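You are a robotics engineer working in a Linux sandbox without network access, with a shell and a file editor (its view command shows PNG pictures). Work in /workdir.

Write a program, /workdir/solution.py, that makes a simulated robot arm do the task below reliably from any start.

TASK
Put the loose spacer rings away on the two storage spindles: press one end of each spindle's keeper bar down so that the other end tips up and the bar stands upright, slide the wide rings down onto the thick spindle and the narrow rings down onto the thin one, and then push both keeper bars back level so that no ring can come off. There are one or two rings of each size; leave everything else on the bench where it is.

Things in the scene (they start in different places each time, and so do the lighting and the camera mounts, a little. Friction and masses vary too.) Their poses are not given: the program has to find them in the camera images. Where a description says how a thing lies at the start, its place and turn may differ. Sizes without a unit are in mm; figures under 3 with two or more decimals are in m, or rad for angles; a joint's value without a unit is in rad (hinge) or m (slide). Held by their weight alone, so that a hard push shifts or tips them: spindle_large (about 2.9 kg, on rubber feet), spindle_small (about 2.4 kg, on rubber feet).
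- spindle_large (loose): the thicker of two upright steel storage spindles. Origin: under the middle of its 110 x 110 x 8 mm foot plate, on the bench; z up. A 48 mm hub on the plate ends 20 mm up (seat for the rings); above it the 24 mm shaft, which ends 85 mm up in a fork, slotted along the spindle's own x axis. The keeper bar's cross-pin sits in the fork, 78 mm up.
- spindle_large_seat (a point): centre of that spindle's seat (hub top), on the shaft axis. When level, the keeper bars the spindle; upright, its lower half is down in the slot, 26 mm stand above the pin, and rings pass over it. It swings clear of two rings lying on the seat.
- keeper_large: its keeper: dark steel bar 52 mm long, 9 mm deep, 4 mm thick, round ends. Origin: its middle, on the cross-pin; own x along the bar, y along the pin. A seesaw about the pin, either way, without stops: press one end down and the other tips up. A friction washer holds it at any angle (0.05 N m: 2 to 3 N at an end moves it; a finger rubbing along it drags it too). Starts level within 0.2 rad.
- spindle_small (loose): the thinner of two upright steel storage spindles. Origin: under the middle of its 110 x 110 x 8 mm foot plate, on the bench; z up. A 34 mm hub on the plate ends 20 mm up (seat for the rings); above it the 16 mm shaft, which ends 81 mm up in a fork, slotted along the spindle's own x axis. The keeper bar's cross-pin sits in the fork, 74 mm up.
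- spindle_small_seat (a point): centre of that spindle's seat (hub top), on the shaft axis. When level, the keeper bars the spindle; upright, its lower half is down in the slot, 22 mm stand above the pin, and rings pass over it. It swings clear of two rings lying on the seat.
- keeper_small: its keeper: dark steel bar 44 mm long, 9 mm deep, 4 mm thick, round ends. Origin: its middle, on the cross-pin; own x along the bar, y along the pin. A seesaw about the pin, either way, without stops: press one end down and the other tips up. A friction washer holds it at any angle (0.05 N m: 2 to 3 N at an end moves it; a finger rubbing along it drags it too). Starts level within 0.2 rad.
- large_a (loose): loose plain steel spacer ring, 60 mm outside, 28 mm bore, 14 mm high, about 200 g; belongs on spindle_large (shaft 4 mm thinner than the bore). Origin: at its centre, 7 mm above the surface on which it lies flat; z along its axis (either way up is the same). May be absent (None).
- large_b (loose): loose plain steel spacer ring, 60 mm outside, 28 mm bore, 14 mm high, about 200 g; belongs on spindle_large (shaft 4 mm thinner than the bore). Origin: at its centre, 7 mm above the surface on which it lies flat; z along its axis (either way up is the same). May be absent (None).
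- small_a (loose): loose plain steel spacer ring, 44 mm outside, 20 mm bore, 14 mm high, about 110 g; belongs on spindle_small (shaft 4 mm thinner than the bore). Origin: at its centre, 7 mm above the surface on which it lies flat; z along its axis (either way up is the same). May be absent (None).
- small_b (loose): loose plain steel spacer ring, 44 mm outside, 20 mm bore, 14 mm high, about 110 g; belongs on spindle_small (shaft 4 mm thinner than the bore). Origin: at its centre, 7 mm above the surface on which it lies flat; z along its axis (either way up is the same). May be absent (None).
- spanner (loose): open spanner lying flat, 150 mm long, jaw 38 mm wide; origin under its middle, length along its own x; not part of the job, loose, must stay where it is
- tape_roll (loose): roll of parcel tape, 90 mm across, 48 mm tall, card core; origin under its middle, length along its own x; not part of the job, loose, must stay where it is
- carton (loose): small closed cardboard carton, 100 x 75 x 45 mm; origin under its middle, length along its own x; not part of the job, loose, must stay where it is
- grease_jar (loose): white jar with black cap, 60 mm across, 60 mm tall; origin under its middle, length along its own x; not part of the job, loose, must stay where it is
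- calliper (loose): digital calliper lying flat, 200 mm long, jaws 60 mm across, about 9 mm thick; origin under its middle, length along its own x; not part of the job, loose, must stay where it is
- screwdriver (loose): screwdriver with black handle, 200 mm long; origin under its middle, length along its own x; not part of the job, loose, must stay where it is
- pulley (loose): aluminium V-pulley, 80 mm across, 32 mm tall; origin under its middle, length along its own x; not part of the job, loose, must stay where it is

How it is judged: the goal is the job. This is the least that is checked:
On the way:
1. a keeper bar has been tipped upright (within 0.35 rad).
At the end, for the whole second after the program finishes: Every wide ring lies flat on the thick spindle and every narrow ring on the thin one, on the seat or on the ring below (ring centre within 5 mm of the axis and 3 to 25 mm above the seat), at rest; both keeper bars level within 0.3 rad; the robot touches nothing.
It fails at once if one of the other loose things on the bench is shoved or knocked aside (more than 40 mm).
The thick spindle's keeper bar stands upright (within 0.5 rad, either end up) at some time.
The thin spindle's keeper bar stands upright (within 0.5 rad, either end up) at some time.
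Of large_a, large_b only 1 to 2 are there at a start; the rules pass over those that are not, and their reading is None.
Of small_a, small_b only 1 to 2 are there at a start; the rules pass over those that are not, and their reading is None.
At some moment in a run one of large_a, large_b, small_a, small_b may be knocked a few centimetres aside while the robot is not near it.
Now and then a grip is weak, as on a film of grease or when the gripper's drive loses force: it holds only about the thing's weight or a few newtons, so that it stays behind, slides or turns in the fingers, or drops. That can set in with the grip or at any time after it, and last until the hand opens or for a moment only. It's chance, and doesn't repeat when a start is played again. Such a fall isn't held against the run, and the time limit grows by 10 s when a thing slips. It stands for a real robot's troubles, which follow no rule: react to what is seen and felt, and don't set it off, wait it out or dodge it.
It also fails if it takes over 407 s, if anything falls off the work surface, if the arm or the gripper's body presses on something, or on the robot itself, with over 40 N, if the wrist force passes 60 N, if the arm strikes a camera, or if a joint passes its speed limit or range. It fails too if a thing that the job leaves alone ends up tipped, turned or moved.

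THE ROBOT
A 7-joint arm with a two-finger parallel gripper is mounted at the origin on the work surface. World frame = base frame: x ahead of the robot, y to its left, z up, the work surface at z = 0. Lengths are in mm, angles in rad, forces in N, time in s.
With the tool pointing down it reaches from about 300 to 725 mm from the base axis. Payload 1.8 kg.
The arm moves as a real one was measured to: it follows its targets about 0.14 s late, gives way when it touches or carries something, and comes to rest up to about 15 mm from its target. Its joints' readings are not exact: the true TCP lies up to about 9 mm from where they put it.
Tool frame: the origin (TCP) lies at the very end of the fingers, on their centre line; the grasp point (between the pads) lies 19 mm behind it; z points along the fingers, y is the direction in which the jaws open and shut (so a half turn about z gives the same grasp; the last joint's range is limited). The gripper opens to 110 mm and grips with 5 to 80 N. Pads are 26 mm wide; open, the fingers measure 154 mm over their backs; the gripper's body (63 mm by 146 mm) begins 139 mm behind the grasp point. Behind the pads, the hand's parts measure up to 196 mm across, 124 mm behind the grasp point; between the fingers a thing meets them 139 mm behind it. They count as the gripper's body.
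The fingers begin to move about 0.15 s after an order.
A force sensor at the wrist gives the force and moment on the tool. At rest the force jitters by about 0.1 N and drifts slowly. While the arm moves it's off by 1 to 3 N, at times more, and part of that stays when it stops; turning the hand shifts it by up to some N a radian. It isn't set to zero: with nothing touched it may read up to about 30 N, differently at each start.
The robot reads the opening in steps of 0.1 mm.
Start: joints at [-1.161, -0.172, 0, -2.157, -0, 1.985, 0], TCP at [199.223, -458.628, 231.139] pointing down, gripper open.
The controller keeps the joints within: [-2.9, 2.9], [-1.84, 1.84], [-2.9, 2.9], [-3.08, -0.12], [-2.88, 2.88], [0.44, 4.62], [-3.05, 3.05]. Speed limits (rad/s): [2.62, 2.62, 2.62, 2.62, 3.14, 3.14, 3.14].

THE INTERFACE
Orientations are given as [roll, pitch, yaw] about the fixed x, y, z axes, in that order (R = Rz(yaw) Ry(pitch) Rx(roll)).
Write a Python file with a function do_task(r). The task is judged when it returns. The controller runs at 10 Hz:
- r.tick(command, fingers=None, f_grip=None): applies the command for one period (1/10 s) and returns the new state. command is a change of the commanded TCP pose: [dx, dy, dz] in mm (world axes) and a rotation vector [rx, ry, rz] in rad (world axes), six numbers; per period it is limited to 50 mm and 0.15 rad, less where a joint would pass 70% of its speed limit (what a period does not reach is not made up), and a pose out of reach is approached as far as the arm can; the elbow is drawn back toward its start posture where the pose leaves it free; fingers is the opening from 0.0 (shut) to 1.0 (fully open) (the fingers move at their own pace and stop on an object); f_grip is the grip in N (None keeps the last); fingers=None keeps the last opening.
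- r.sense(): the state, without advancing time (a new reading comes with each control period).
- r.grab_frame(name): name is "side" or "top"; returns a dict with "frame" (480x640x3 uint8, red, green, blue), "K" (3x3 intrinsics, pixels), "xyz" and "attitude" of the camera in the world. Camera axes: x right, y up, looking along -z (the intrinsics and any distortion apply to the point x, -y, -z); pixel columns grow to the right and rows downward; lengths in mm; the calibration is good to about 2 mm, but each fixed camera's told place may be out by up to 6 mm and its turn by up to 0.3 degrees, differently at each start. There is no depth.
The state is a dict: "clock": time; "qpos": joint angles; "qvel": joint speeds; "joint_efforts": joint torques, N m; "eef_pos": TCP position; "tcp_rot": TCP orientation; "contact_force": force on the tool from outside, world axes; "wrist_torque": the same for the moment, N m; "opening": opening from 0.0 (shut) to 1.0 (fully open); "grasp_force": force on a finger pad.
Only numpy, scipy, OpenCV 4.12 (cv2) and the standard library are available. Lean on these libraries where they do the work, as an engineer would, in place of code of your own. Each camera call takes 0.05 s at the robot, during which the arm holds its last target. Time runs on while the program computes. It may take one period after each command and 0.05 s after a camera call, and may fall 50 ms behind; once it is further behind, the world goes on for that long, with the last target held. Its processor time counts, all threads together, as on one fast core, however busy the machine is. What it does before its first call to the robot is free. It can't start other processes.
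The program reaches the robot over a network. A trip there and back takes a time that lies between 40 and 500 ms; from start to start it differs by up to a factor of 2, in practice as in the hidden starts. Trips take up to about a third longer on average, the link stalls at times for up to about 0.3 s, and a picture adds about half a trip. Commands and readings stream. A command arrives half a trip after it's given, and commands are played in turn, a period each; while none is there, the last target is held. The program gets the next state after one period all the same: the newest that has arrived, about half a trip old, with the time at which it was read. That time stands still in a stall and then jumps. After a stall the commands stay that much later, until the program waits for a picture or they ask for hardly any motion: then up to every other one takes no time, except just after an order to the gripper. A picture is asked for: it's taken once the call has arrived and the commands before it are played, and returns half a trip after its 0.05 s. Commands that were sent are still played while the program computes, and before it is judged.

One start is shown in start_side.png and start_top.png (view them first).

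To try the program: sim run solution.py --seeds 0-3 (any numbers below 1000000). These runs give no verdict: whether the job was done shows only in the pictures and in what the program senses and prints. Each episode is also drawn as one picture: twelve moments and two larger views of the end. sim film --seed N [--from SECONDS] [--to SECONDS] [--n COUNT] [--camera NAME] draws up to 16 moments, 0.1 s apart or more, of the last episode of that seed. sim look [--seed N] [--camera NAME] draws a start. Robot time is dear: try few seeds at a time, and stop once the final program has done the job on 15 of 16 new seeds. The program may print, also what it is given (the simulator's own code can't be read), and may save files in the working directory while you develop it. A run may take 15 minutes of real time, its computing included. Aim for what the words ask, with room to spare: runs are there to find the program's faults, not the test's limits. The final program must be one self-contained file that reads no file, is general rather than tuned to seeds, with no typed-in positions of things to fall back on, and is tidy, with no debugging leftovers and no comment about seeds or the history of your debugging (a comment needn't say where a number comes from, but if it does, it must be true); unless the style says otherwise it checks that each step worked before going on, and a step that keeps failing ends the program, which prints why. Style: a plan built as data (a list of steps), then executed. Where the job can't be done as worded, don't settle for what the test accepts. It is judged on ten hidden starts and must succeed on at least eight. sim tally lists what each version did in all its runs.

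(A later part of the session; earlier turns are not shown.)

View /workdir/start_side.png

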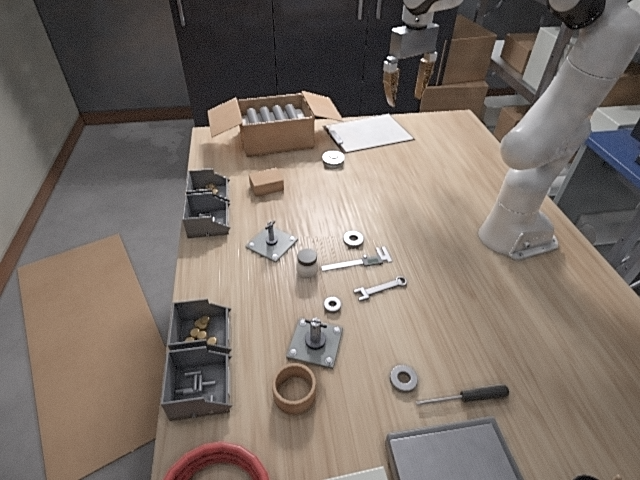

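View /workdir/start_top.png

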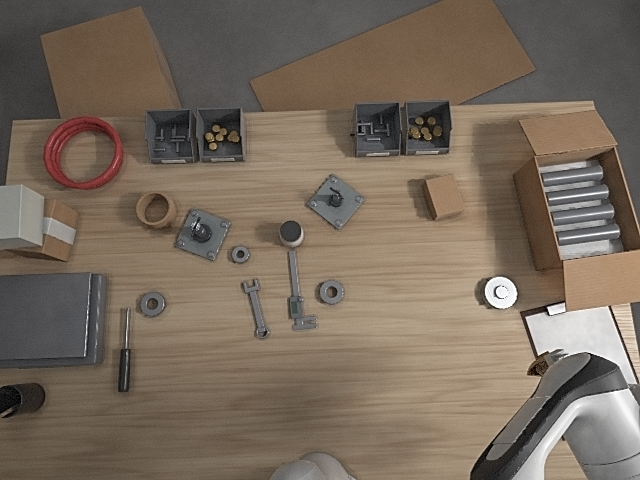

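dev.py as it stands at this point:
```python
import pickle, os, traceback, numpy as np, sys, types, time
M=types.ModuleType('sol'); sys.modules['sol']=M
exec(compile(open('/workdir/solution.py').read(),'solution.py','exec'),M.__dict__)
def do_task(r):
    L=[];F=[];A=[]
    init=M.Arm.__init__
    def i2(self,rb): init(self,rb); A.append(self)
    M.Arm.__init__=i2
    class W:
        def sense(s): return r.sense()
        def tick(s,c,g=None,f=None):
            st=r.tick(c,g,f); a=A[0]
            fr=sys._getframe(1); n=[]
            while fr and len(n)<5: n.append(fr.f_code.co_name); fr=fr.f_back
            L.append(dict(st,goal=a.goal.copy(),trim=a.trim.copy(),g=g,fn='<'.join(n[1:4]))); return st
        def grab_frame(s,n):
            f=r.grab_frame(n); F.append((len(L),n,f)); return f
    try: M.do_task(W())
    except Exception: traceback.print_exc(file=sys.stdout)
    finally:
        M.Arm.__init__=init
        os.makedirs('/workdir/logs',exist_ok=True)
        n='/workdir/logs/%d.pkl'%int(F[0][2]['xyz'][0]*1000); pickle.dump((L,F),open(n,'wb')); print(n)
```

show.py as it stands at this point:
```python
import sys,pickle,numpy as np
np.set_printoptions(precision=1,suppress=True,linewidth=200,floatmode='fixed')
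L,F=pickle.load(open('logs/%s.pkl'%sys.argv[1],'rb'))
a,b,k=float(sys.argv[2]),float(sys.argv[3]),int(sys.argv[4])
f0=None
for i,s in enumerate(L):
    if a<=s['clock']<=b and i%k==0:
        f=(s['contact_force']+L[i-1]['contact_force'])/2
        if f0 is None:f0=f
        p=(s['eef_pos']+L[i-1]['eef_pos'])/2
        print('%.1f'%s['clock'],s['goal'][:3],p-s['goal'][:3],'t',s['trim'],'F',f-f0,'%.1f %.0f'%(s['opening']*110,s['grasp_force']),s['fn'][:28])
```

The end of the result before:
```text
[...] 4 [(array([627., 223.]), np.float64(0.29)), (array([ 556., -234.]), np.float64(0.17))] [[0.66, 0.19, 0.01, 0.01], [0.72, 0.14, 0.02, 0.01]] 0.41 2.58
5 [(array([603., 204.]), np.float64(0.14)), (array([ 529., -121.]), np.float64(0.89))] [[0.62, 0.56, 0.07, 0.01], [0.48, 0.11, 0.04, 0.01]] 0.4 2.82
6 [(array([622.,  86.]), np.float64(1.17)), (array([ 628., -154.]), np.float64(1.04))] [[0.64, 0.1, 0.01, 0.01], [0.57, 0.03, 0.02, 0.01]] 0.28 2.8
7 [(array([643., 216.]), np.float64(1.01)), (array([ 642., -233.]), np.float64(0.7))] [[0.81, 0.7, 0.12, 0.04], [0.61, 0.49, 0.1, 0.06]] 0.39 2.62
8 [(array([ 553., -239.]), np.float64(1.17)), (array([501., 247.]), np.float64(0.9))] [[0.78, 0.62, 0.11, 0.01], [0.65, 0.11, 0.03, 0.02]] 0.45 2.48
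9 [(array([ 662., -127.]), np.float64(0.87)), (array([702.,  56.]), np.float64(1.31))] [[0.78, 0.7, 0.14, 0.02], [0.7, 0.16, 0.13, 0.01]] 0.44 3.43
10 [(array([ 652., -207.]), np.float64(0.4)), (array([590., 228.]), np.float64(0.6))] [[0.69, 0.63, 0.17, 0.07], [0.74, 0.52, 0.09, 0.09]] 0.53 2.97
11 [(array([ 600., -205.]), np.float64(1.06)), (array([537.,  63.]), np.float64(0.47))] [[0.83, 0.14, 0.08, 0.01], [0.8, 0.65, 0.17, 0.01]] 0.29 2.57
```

```bash
cd /workdir; time sim run dev.py --seeds 0-0
```

```text
seed 0: ran (26.42 s, 1.19 s of it while the program computed)
  peaks (forces smoothed over 0.04 s; joint_speed as a share of its limit): {'wrist_N': 3.58, 'joint_speed': 0.39}
  printed:
      0.0 s  survey the bench: done  lag 8
    DBG caliper w=10.4 xy=[692.6 -45.9]
    DBG caliper w=40.3 xy=[694.6 -44.2]
    DBG caliper w=10.4 xy=[694.6 -44.1]
    DBG caliper w=40.2 xy=[694.6 -44.1]
    gauge spindle 1: widths [10.4 40.2] fit neither spindle
    /workdir/logs/308390.pkl
seed 0 drawn, picture: /workdir/pics/film_15_0.png
1 run

real	0m33.810s
user	0m0.046s
sys	0m0.016s
```

```bash
cd /workdir; python3 show.py 308390 3 17 1; sim film --seed 0 --from 6 --to 15 --n 6 --camera side
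```

```text
3.0 [ 600.3 -227.3  157.3] [-170.6 -142.4   32.7] t [0.0 0.0 0.0] F [0.0 0.0 0.0] 96.0 0 move<travel<gauge
3.1 [ 624.4 -191.9  151.4] [-154.2 -150.5   31.0] t [0.0 0.0 0.0] F [-0.5  1.5 -0.5] 96.0 0 move<travel<gauge
3.2 [ 644.4 -157.8  146.1] [-139.2 -154.7   29.3] t [0.0 0.0 0.0] F [-0.0  2.5 -1.2] 96.0 0 move<travel<gauge
3.3 [ 660.5 -126.5  141.4] [-119.0 -151.4   26.5] t [0.0 0.0 0.0] F [ 0.9  1.4 -1.8] 96.0 0 move<travel<gauge
3.4 [672.9 -99.1 137.4] [-102.4 -146.0   24.1] t [0.0 0.0 0.0] F [ 0.6  1.6 -1.2] 96.0 0 move<travel<gauge
3.5 [682.0 -76.6 134.2] [ -81.2 -129.5   20.0] t [0.0 0.0 0.0] F [ 0.6  2.6 -1.9] 96.0 0 move<travel<gauge
3.6 [688.1 -59.9 131.9] [ -65.0 -113.9   16.5] t [0.0 0.0 0.0] F [ 1.2  2.9 -2.5] 96.0 0 move<travel<gauge
3.7 [691.6 -49.6 130.5] [-51.3 -95.0  13.0] t [0.0 0.0 0.0] F [ 0.4  1.9 -1.4] 96.0 0 move<travel<gauge
3.8 [692.8 -46.1 130.0] [-36.0 -66.4   8.2] t [0.0 0.0 0.0] F [ 0.8  1.9 -0.8] 96.0 0 move<travel<gauge
3.9 [692.8 -46.1 130.0] [-25.3 -42.9   4.5] t [0.0 0.0 0.0] F [ 1.5  2.9 -1.4] 96.0 0 settle<gauge<execute
4.0 [692.8 -46.1 130.0] [-16.8 -21.4   1.4] t [0.0 0.0 0.0] F [ 0.4  3.8 -2.0] 96.0 0 settle<gauge<execute
4.1 [692.8 -46.1 130.0] [-9.2 -1.7 -1.5] t [0.0 0.0 0.0] F [-0.0  3.6 -1.6] 96.0 0 settle<gauge<execute
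4.2 [692.8 -46.1 130.0] [-5.9  6.4 -2.9] t [0.0 0.0 0.0] F [ 0.3  3.0 -1.1] 96.0 0 settle<gauge<execute
4.3 [692.8 -46.1 130.0] [-5.1  6.7 -3.6] t [0.0 0.0 1.0] F [-0.6  2.5 -1.3] 96.0 0 settle<gauge<execute
4.4 [692.8 -46.1 130.0] [-3.8  3.5 -3.6] t [0.0 0.0 1.9] F [ 0.1  2.4 -1.3] 96.0 0 settle<gauge<execute
4.5 [692.8 -46.1 130.0] [-2.6  0.1 -3.6] t [ 1.3 -1.2  2.5] F [ 0.5  2.6 -1.7] 96.0 0 settle<gauge<execute
4.6 [692.8 -46.1 130.0] [-1.9 -2.0 -3.8] t [ 1.8 -0.8  2.9] F [ 0.2  2.6 -1.8] 96.0 0 settle<gauge<execute
4.7 [692.8 -46.1 130.0] [-1.1 -3.0 -3.9] t [1.8 0.1 3.2] F [-0.1  2.0 -1.5] 96.0 0 settle<gauge<execute
4.8 [692.8 -46.1 123.5] [-0.4 -2.9  2.9] t [1.5 1.1 3.8] F [-0.4  1.8 -1.8] 96.0 0 move<caliper<gauge
4.9 [692.8 -46.1 106.5] [ 0.4 -2.8 20.5] t [1.5 1.1 3.8] F [-0.4  1.9 -1.8] 96.0 0 move<caliper<gauge
5.0 [692.8 -46.1  85.5] [ 1.1 -2.8 42.0] t [1.5 1.1 3.8] F [ 0.1  2.0 -1.4] 96.0 0 move<caliper<gauge
5.1 [692.8 -46.1  68.5] [ 1.5 -3.1 59.4] t [1.5 1.1 3.8] F [ 0.4  2.1 -1.0] 96.0 0 move<caliper<gauge
5.2 [692.8 -46.1  62.0] [ 1.2 -3.7 65.3] t [1.5 1.1 3.8] F [-0.2  1.5 -0.7] 96.0 0 move<caliper<gauge
5.3 [692.8 -46.1  62.0] [ 1.3 -3.0 61.1] t [1.5 1.1 3.8] F [ 0.0  1.3 -0.3] 96.0 0 settle<caliper<gauge
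5.4 [692.8 -46.1  62.0] [ 2.0 -2.2 50.2] t [1.1 2.2 3.8] F [ 0.1  2.1 -0.3] 96.0 0 settle<caliper<gauge
5.5 [692.8 -46.1  62.0] [ 2.1 -1.5 31.7] t [0.6 2.6 3.8] F [-0.4  2.1 -0.7] 96.0 0 settle<caliper<gauge
5.6 [692.8 -46.1  62.0] [ 1.1 -1.5 12.1] t [0.2 2.6 3.8] F [-0.1  2.0 -1.9] 96.0 0 settle<caliper<gauge
5.7 [692.8 -46.1  62.0] [-0.8 -2.3  0.1] t [0.3 2.6 3.8] F [-0.5  1.9 -2.4] 96.0 0 settle<caliper<gauge
5.8 [692.8 -46.1  62.0] [-1.4 -1.9 -3.3] t [1.0 2.9 3.8] F [-0.5  1.7 -1.9] 96.0 0 settle<caliper<gauge
5.9 [692.8 -46.1  62.0] [-0.3 -0.8 -2.9] t [1.5 3.3 3.8] F [-0.0  1.6 -1.4] 96.0 0 settle<caliper<gauge
6.0 [692.8 -46.1  62.0] [ 0.7  0.3 -1.9] t [1.3 3.3 4.8] F [-0.0  1.9 -1.2] 96.0 0 settle<caliper<gauge
6.1 [692.8 -46.1  62.0] [ 1.4  0.9 -1.3] t [0.6 3.0 5.1] F [-0.1  2.3 -1.4] 96.0 0 settle<caliper<gauge
6.2 [692.8 -46.1  62.0] [ 1.8  1.1 -0.9] t [0.0 2.5 5.1] F [-0.4  2.0 -1.7] 96.0 0 settle<caliper<gauge
6.3 [692.8 -46.1  62.0] [ 2.2  1.2 -0.7] t [-0.3  2.3  5.0] F [-0.7  1.7 -1.7] 96.0 0 close_on<caliper<gauge
6.4 [692.8 -46.1  62.0] [ 2.5  1.2 -0.5] t [-0.3  2.3  5.0] F [-0.5  1.8 -1.6] 96.0 0 close_on<caliper<gauge
6.5 [692.8 -46.1  62.0] [ 2.6  1.2 -0.2] t [-0.3  2.3  5.0] F [-0.4  2.2 -1.1] 96.0 0 close_on<caliper<gauge
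6.6 [692.8 -46.1  62.0] [ 2.7  1.0 -0.0] t [-0.3  2.3  5.0] F [-0.1  2.3 -1.2] 96.0 0 close_on<caliper<gauge
6.7 [692.8 -46.1  62.0] [2.6 0.6 0.1] t [-0.3  2.3  5.0] F [ 0.7  2.1 -1.4] 87.0 0 close_on<caliper<gauge
6.8 [692.8 -46.1  62.0] [2.4 0.2 0.1] t [-0.3  2.3  5.0] F [ 0.6  2.2 -1.2] 47.5 0 close_on<caliper<gauge
6.9 [693.3 -46.8  62.0] [1.1 1.5 0.0] t [-0.3  2.3  5.0] F [-1.9  2.5 -0.5] 10.0 7 close_on<caliper<gauge
7.0 [693.2 -46.6  62.0] [0.4 1.6 0.0] t [-0.3  2.3  5.0] F [-2.7  2.8  0.2] 10.4 5 close_on<caliper<gauge
7.1 [692.8 -46.2  62.0] [0.7 1.1 0.1] t [-0.3  2.3  5.0] F [-0.5  2.6 -1.2] 10.4 5 close_on<caliper<gauge
7.2 [692.7 -46.0  62.0] [0.9 0.9 0.1] t [-0.3  2.3  5.0] F [-0.4  2.8 -1.5] 10.4 5 close_on<caliper<gauge
7.3 [692.6 -45.9  62.0] [0.9 0.9 0.1] t [-0.3  2.3  5.0] F [-0.3  2.7 -1.4] 10.4 5 close_on<caliper<gauge
7.4 [692.6 -45.9  62.0] [0.9 0.9 0.1] t [-0.3  2.3  5.0] F [-0.2  2.6 -1.4] 10.4 5 release<caliper<gauge
7.5 [692.6 -45.9  62.0] [0.9 0.9 0.1] t [-0.3  2.3  5.0] F [-0.1  2.7 -1.4] 10.4 5 release<caliper<gauge
7.6 [692.6 -45.9  62.0] [0.9 0.9 0.1] t [-0.3  2.3  5.0] F [-0.2  2.9 -1.4] 9.0 21 release<caliper<gauge
7.7 [692.6 -45.9  62.0] [1.0 0.8 0.1] t [-0.3  2.3  5.0] F [-0.4  3.1 -1.0] 9.0 20 release<caliper<gauge
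7.8 [692.6 -45.9  62.0] [1.0 0.9 0.0] t [-0.3  2.3  5.0] F [-0.3  2.2 -1.2] 9.6 8 release<caliper<gauge
7.9 [692.6 -45.9  62.0] [0.8 0.4 0.2] t [-0.3  2.3  5.0] F [-0.9  2.2 -1.2] 41.2 0 release<caliper<gauge
8.0 [692.6 -45.9  62.0] [1.0 0.0 0.3] t [-0.3  2.3  5.0] F [-1.0  2.2 -1.5] 87.2 0 release<caliper<gauge
8.1 [692.6 -45.9  62.0] [ 1.2 -0.1  0.5] t [-0.3  2.3  5.0] F [-0.6  2.1 -1.6] 95.2 0 release<caliper<gauge
8.2 [692.6 -45.9  62.0] [1.3 0.1 0.6] t [-0.3  2.3  5.0] F [ 0.0  2.5 -1.2] 95.8 0 move<caliper<gauge
8.3 [692.6 -45.9  62.0] [1.4 0.2 0.6] t [-0.3  2.3  5.0] F [-0.3  2.3 -1.3] 96.0 0 move<caliper<gauge
8.4 [692.6 -45.9  62.0] [1.4 0.3 0.7] t [-0.3  2.3  5.0] F [-0.1  2.0 -1.4] 96.0 0 move<caliper<gauge
8.5 [692.6 -45.9  62.0] [1.2 0.3 0.7] t [-0.3  2.3  5.0] F [-0.1  2.2 -1.2] 96.0 0 move<caliper<gauge
8.6 [692.6 -45.9  62.0] [ 0.7 -0.8  1.0] t [-0.3  2.3  5.0] F [-0.2  1.9 -1.1] 96.0 0 move<caliper<gauge
8.7 [692.6 -45.9  62.0] [ 0.6 -1.3  0.9] t [-0.3  2.3  5.0] F [ 0.2  1.8 -1.0] 96.0 0 move<caliper<gauge
8.8 [692.6 -45.9  62.0] [ 0.6 -1.2  0.8] t [-0.3  2.3  5.0] F [ 0.7  1.9 -1.1] 96.0 0 move<caliper<gauge
8.9 [692.6 -45.9  62.0] [ 0.5 -0.8  0.7] t [-0.3  2.3  5.0] F [ 0.5  1.9 -1.4] 96.0 0 move<caliper<gauge
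9.0 [692.6 -45.9  62.0] [ 0.5 -0.4  0.6] t [-0.3  2.3  5.0] F [-0.5  1.5 -0.9] 96.0 0 move<caliper<gauge
9.1 [692.6 -45.9  62.0] [ 0.4 -0.2  0.5] t [-0.3  2.3  5.0] F [-0.7  1.8 -1.0] 96.0 0 move<caliper<gauge
9.2 [692.6 -45.9  62.0] [ 0.4 -0.0  0.4] t [-0.3  2.3  5.0] F [-0.5  2.3 -1.7] 96.0 0 move<caliper<gauge
9.3 [692.6 -45.9  62.0] [ 0.5 -0.0  0.5] t [-0.3  2.3  5.0] F [ 0.2  2.4 -1.9] 96.0 0 move<caliper<gauge
9.4 [692.6 -45.9  62.0] [ 0.6 -0.0  0.7] t [-0.3  2.3  5.0] F [-0.3  2.6 -1.1] 96.0 0 move<caliper<gauge
9.4 [692.6 -45.9  62.0] [ 0.7 -0.0  0.9] t [-0.3  2.3  5.0] F [-0.4  2.9 -0.5] 96.0 0 move<caliper<gauge
9.6 [692.6 -45.9  62.0] [ 0.9 -0.0  1.3] t [-0.3  2.3  5.0] F [ 1.0  2.7 -0.3] 96.0 0 move<caliper<gauge
9.7 [692.6 -45.9  62.0] [ 1.2 -0.0  1.8] t [-0.3  2.3  5.0] F [ 1.1  2.9 -0.8] 96.0 0 move<caliper<gauge
9.8 [692.6 -45.9  62.0] [ 1.4 -0.0  2.2] t [-0.3  2.3  5.0] F [ 0.5  3.5 -1.7] 96.0 0 move<caliper<gauge
9.9 [692.6 -45.9  62.0] [ 1.6 -0.1  2.7] t [-0.3  2.3  5.0] F [-0.1  3.5 -1.8] 96.0 0 move<caliper<gauge
10.0 [692.6 -45.9  62.0] [ 1.9 -0.2  3.1] t [-0.3  2.3  5.0] F [ 0.0  3.9 -2.0] 96.0 0 move<caliper<gauge
10.1 [692.6 -45.9  62.0] [ 2.0 -0.2  3.4] t [-0.3  2.3  5.0] F [ 0.8  4.2 -1.8] 96.0 0 settle<caliper<gauge
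10.2 [692.6 -45.9  62.0] [ 2.1 -0.3  3.6] t [-0.3  2.3  3.8] F [ 0.8  4.2 -1.4] 96.0 0 settle<caliper<gauge
10.3 [692.6 -45.9  62.0] [ 2.1 -0.4  3.7] t [-0.3  2.3  2.9] F [ 0.7  3.8 -1.3] 96.0 0 settle<caliper<gauge
10.4 [692.6 -45.9  62.0] [ 2.1 -0.6  3.7] t [-0.3  2.3  2.3] F [ 1.1  3.6 -1.5] 96.0 0 settle<caliper<gauge
10.5 [692.6 -45.9  62.0] [ 1.6 -1.2  3.4] t [-1.0  2.5  2.0] F [ 1.1  3.3 -1.6] 96.0 0 settle<caliper<gauge
10.6 [692.6 -45.9  62.0] [ 1.0 -0.9  2.3] t [-1.3  2.8  1.8] F [ 1.5  3.3 -1.4] 96.0 0 settle<caliper<gauge
10.7 [692.6 -45.9  62.0] [ 0.4 -0.1  1.1] t [-1.3  3.0  1.7] F [ 1.8  3.4 -1.1] 96.0 0 settle<caliper<gauge
10.8 [692.6 -45.9  62.0] [-0.1  0.9  0.1] t [-1.0  2.8  1.7] F [ 1.1  3.3 -1.1] 96.0 0 settle<caliper<gauge
10.9 [692.6 -45.9  62.0] [-0.4  1.9 -0.7] t [-0.7  2.3  1.9] F [ 0.3  3.5 -1.4] 96.0 0 settle<caliper<gauge
11.0 [692.6 -45.9  62.0] [-0.6  3.0 -1.3] t [-0.7  1.7  2.2] F [ 0.5  3.6 -1.7] 96.0 0 close_on<caliper<gauge
11.1 [692.6 -45.9  62.0] [-0.7  4.1 -1.7] t [-0.7  1.7  2.2] F [ 1.1  3.3 -1.7] 96.0 0 close_on<caliper<gauge
11.2 [692.6 -45.9  62.0] [-0.7  5.0 -2.0] t [-0.7  1.7  2.2] F [ 1.0  3.6 -1.6] 96.0 0 close_on<caliper<gauge
11.3 [692.6 -45.9  62.0] [-0.6  5.3 -2.1] t [-0.7  1.7  2.2] F [ 0.6  3.6 -1.8] 96.0 0 close_on<caliper<gauge
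11.4 [692.6 -45.9  62.0] [-0.3  5.1 -2.2] t [-0.7  1.7  2.2] F [ 0.5  3.0 -1.9] 91.2 0 close_on<caliper<gauge
11.5 [692.6 -45.9  62.0] [-0.1  4.8 -2.2] t [-0.7  1.7  2.2] F [ 0.5  3.2 -1.9] 63.9 0 close_on<caliper<gauge
11.6 [694.0 -44.7  62.0] [-1.4  2.8 -2.1] t [-0.7  1.7  2.2] F [-0.2  3.7 -0.8] 40.2 5 close_on<caliper<gauge
11.7 [694.3 -44.4  62.0] [-1.7  2.3 -2.0] t [-0.7  1.7  2.2] F [ 0.6  3.4 -1.2] 40.2 5 close_on<caliper<gauge
11.8 [694.4 -44.3  62.0] [-1.8  2.2 -2.0] t [-0.7  1.7  2.2] F [ 0.6  3.2 -1.5] 40.2 5 close_on<caliper<gauge
11.9 [694.5 -44.3  62.0] [-1.9  2.3 -2.1] t [-0.7  1.7  2.2] F [ 0.5  2.6 -1.1] 40.2 5 close_on<caliper<gauge
12.0 [694.5 -44.2  62.0] [-1.9  2.3 -2.1] t [-0.7  1.7  2.2] F [ 0.6  2.0 -0.7] 40.3 5 close_on<caliper<gauge
12.1 [694.6 -44.2  62.0] [-1.9  2.3 -2.1] t [-0.7  1.7  2.2] F [ 0.6  2.2 -0.8] 40.2 5 release<caliper<gauge
12.2 [694.6 -44.2  62.0] [-2.0  2.2 -2.1] t [-0.7  1.7  2.2] F [ 0.1  2.3 -0.9] 40.3 5 release<caliper<gauge
12.3 [694.6 -44.2  62.0] [-1.9  2.2 -2.1] t [-0.7  1.7  2.2] F [-0.5  1.9 -0.9] 37.6 25 release<caliper<gauge
12.4 [694.6 -44.2  62.0] [-2.0  2.1 -2.1] t [-0.7  1.7  2.2] F [-0.5  2.6 -1.4] 37.8 20 release<caliper<gauge
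12.5 [694.6 -44.2  62.0] [-2.0  2.1 -2.0] t [-0.7  1.7  2.2] F [-0.4  3.7 -1.1] 44.6 0 release<caliper<gauge
12.6 [694.6 -44.2  62.0] [-1.6  3.5 -2.1] t [-0.7  1.7  2.2] F [ 0.2  4.0 -1.6] 82.2 0 release<caliper<gauge
12.7 [694.6 -44.2  62.0] [-1.1  4.6 -2.0] t [-0.7  1.7  2.2] F [ 0.3  3.6 -1.6] 94.6 0 release<caliper<gauge
12.8 [694.6 -44.2  62.0] [-0.6  5.1 -2.0] t [-0.7  1.7  2.2] F [ 1.0  3.5 -1.5] 95.8 0 move<caliper<gauge
12.9 [694.6 -44.2  62.0] [-0.3  5.1 -2.0] t [-0.7  1.7  2.2] F [ 1.3  3.9 -1.1] 96.0 0 move<caliper<gauge
13.0 [694.6 -44.2  62.0] [-0.1  4.8 -1.9] t [-0.7  1.7  2.2] F [ 0.7  3.5 -1.2] 96.0 0 move<caliper<gauge
13.1 [694.6 -44.2  62.0] [-0.0  4.2 -1.8] t [-0.7  1.7  2.2] F [ 0.6  3.6 -1.5] 96.0 0 move<caliper<gauge
13.2 [694.6 -44.2  62.0] [-0.3  3.2 -1.6] t [-0.7  1.7  2.2] F [ 1.2  3.3 -1.1] 96.0 0 move<caliper<gauge
13.3 [694.6 -44.2  62.0] [-0.3  3.5 -1.7] t [-0.7  1.7  2.2] F [ 1.0  3.1 -1.2] 96.0 0 move<caliper<gauge
13.4 [694.6 -44.2  62.0] [-0.3  4.6 -1.8] t [-0.7  1.7  2.2] F [ 0.9  3.4 -1.6] 96.0 0 move<caliper<gauge
13.5 [694.6 -44.2  62.0] [-0.4  5.6 -2.0] t [-0.7  1.7  2.2] F [ 0.7  3.7 -1.8] 96.0 0 move<caliper<gauge
13.6 [694.6 -44.2  62.0] [-0.4  5.8 -2.1] t [-0.7  1.7  2.2] F [ 0.3  3.7 -2.3] 96.0 0 move<caliper<gauge
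13.7 [694.6 -44.2  62.0] [-0.5  5.5 -2.2] t [-0.7  1.7  2.2] F [ 0.5  3.4 -2.2] 96.0 0 move<caliper<gauge
13.8 [694.6 -44.2  62.0] [-0.5  5.1 -2.2] t [-0.7  1.7  2.2] F [ 0.0  2.8 -1.3] 96.0 0 move<caliper<gauge
13.9 [694.6 -44.2  62.0] [-0.5  4.8 -2.1] t [-0.7  1.7  2.2] F [-0.3  2.4 -1.1] 96.0 0 move<caliper<gauge
14.0 [694.6 -44.2  62.0] [-0.5  4.7 -2.0] t [-0.7  1.7  2.2] F [-0.4  2.7 -0.4] 96.0 0 move<caliper<gauge
14.1 [694.6 -44.2  62.0] [-0.3  4.6 -1.7] t [-0.7  1.7  2.2] F [-0.5  3.3  0.2] 96.0 0 move<caliper<gauge
14.2 [694.6 -44.2  62.0] [-0.1  4.7 -1.4] t [-0.7  1.7  2.2] F [-0.2  3.7 -0.3] 96.0 0 move<caliper<gauge
14.3 [694.6 -44.2  62.0] [ 0.1  4.7 -1.0] t [-0.7  1.7  2.2] F [ 0.0  3.6 -0.9] 96.0 0 move<caliper<gauge
14.4 [694.6 -44.2  62.0] [ 0.4  4.7 -0.5] t [-0.7  1.7  2.2] F [ 0.3  2.4 -1.6] 96.0 0 move<caliper<gauge
14.5 [694.6 -44.2  62.0] [ 0.6  4.7 -0.1] t [-0.7  1.7  2.2] F [ 0.2  2.1 -1.6] 96.0 0 move<caliper<gauge
14.6 [694.6 -44.2  62.0] [0.8 4.8 0.3] t [-0.7  1.7  2.2] F [-0.1  2.8 -1.3] 96.0 0 move<caliper<gauge
14.7 [694.6 -44.2  62.0] [1.0 4.8 0.6] t [-0.7  1.7  2.2] F [-0.2  2.6 -1.5] 96.0 0 settle<caliper<gauge
14.8 [694.6 -44.2  62.0] [1.1 4.9 0.8] t [-0.7  1.7  2.0] F [-0.1  2.2 -1.3] 96.0 0 settle<caliper<gauge
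14.9 [694.6 -44.2  62.0] [1.2 5.0 0.9] t [-0.7  1.7  1.8] F [-0.3  2.0 -1.4] 96.0 0 settle<caliper<gauge
15.0 [694.6 -44.2  62.0] [1.1 5.0 0.8] t [-0.7  1.7  1.6] F [-0.3  2.3 -1.5] 96.0 0 settle<caliper<gauge
15.1 [694.6 -44.2  62.0] [0.7 4.6 0.6] t [-1.1 -0.1  1.5] F [-0.3  2.3 -1.3] 96.0 0 settle<caliper<gauge
15.2 [694.6 -44.2  62.0] [ 0.3  4.1 -0.2] t [-1.2 -1.0  1.5] F [-0.1  2.2 -1.5] 96.0 0 settle<caliper<gauge
15.3 [694.6 -44.2  62.0] [ 0.0  3.7 -0.9] t [-1.1 -1.5  1.8] F [-0.2  2.4 -1.7] 96.0 0 settle<caliper<gauge
15.4 [694.6 -44.2  62.0] [-0.2  3.2 -1.5] t [-1.0 -1.7  2.1] F [-0.2  2.4 -1.4] 96.0 0 settle<caliper<gauge
15.5 [694.6 -44.2  62.0] [-0.3  2.1 -1.8] t [-0.8 -1.6  2.4] F [-0.3  2.2 -1.2] 96.0 0 settle<caliper<gauge
15.6 [694.6 -44.2  62.0] [-0.4  0.3 -2.1] t [-0.8 -1.8  2.7] F [-0.0  2.0 -1.2] 96.0 0 settle<caliper<gauge
15.7 [694.6 -44.2  62.0] [-0.4 -1.6 -2.2] t [-0.8 -1.7  3.0] F [ 0.2  1.8 -1.6] 96.0 0 settle<caliper<gauge
15.8 [694.6 -44.2  62.0] [-0.3 -3.0 -2.2] t [-0.8 -1.0  3.4] F [-0.0  2.0 -1.9] 96.0 0 settle<caliper<gauge
15.9 [694.6 -44.2  62.0] [-0.1 -3.6 -2.2] t [-0.8 -0.2  3.7] F [ 0.1  2.5 -1.5] 96.0 0 settle<caliper<gauge
16.0 [694.6 -44.2  62.0] [ 0.2 -3.8 -2.0] t [-0.7  0.5  4.0] F [ 0.3  2.6 -1.2] 96.0 0 settle<caliper<gauge
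16.1 [694.6 -44.2  62.0] [ 0.5 -3.8 -1.8] t [-0.8  1.0  4.3] F [ 0.6  2.2 -1.2] 96.0 0 settle<caliper<gauge
16.2 [694.6 -44.2  62.0] [ 0.8 -3.4 -1.6] t [-1.0  1.4  4.5] F [ 0.3  2.0 -1.5] 96.0 0 settle<caliper<gauge
16.3 [694.6 -44.2  62.0] [ 1.1 -2.7 -1.4] t [-1.2  1.8  4.7] F [-0.1  1.7 -1.6] 96.0 0 settle<caliper<gauge
16.4 [694.6 -44.2  62.0] [ 1.3 -2.0 -1.1] t [-1.4  2.0  4.8] F [-0.4  1.6 -1.3] 96.0 0 settle<caliper<gauge
16.5 [694.6 -44.2  62.0] [ 1.5 -1.3 -0.9] t [-1.7  2.2  4.9] F [-0.4  2.0 -1.5] 96.0 0 settle<caliper<gauge
16.6 [694.6 -44.2  62.0] [ 1.5 -0.7 -0.6] t [-1.9  2.2  5.0] F [ 0.2  2.2 -1.5] 96.0 0 settle<caliper<gauge
16.7 [694.6 -44.2  62.0] [ 1.3 -0.5 -0.3] t [-2.1  2.2  5.0] F [ 0.1  2.3 -1.1] 96.0 0 settle<caliper<gauge
16.8 [694.6 -44.2  62.0] [ 1.1 -0.5 -0.0] t [-2.3  2.2  5.0] F [ 0.2  2.2 -1.1] 96.0 0 close_on<caliper<gauge
16.9 [694.6 -44.2  62.0] [ 1.1 -0.2  0.1] t [-2.3  2.2  5.0] F [ 0.9  2.1 -1.1] 96.0 0 close_on<caliper<gauge
picture: /workdir/pics/part_0_0.png
```

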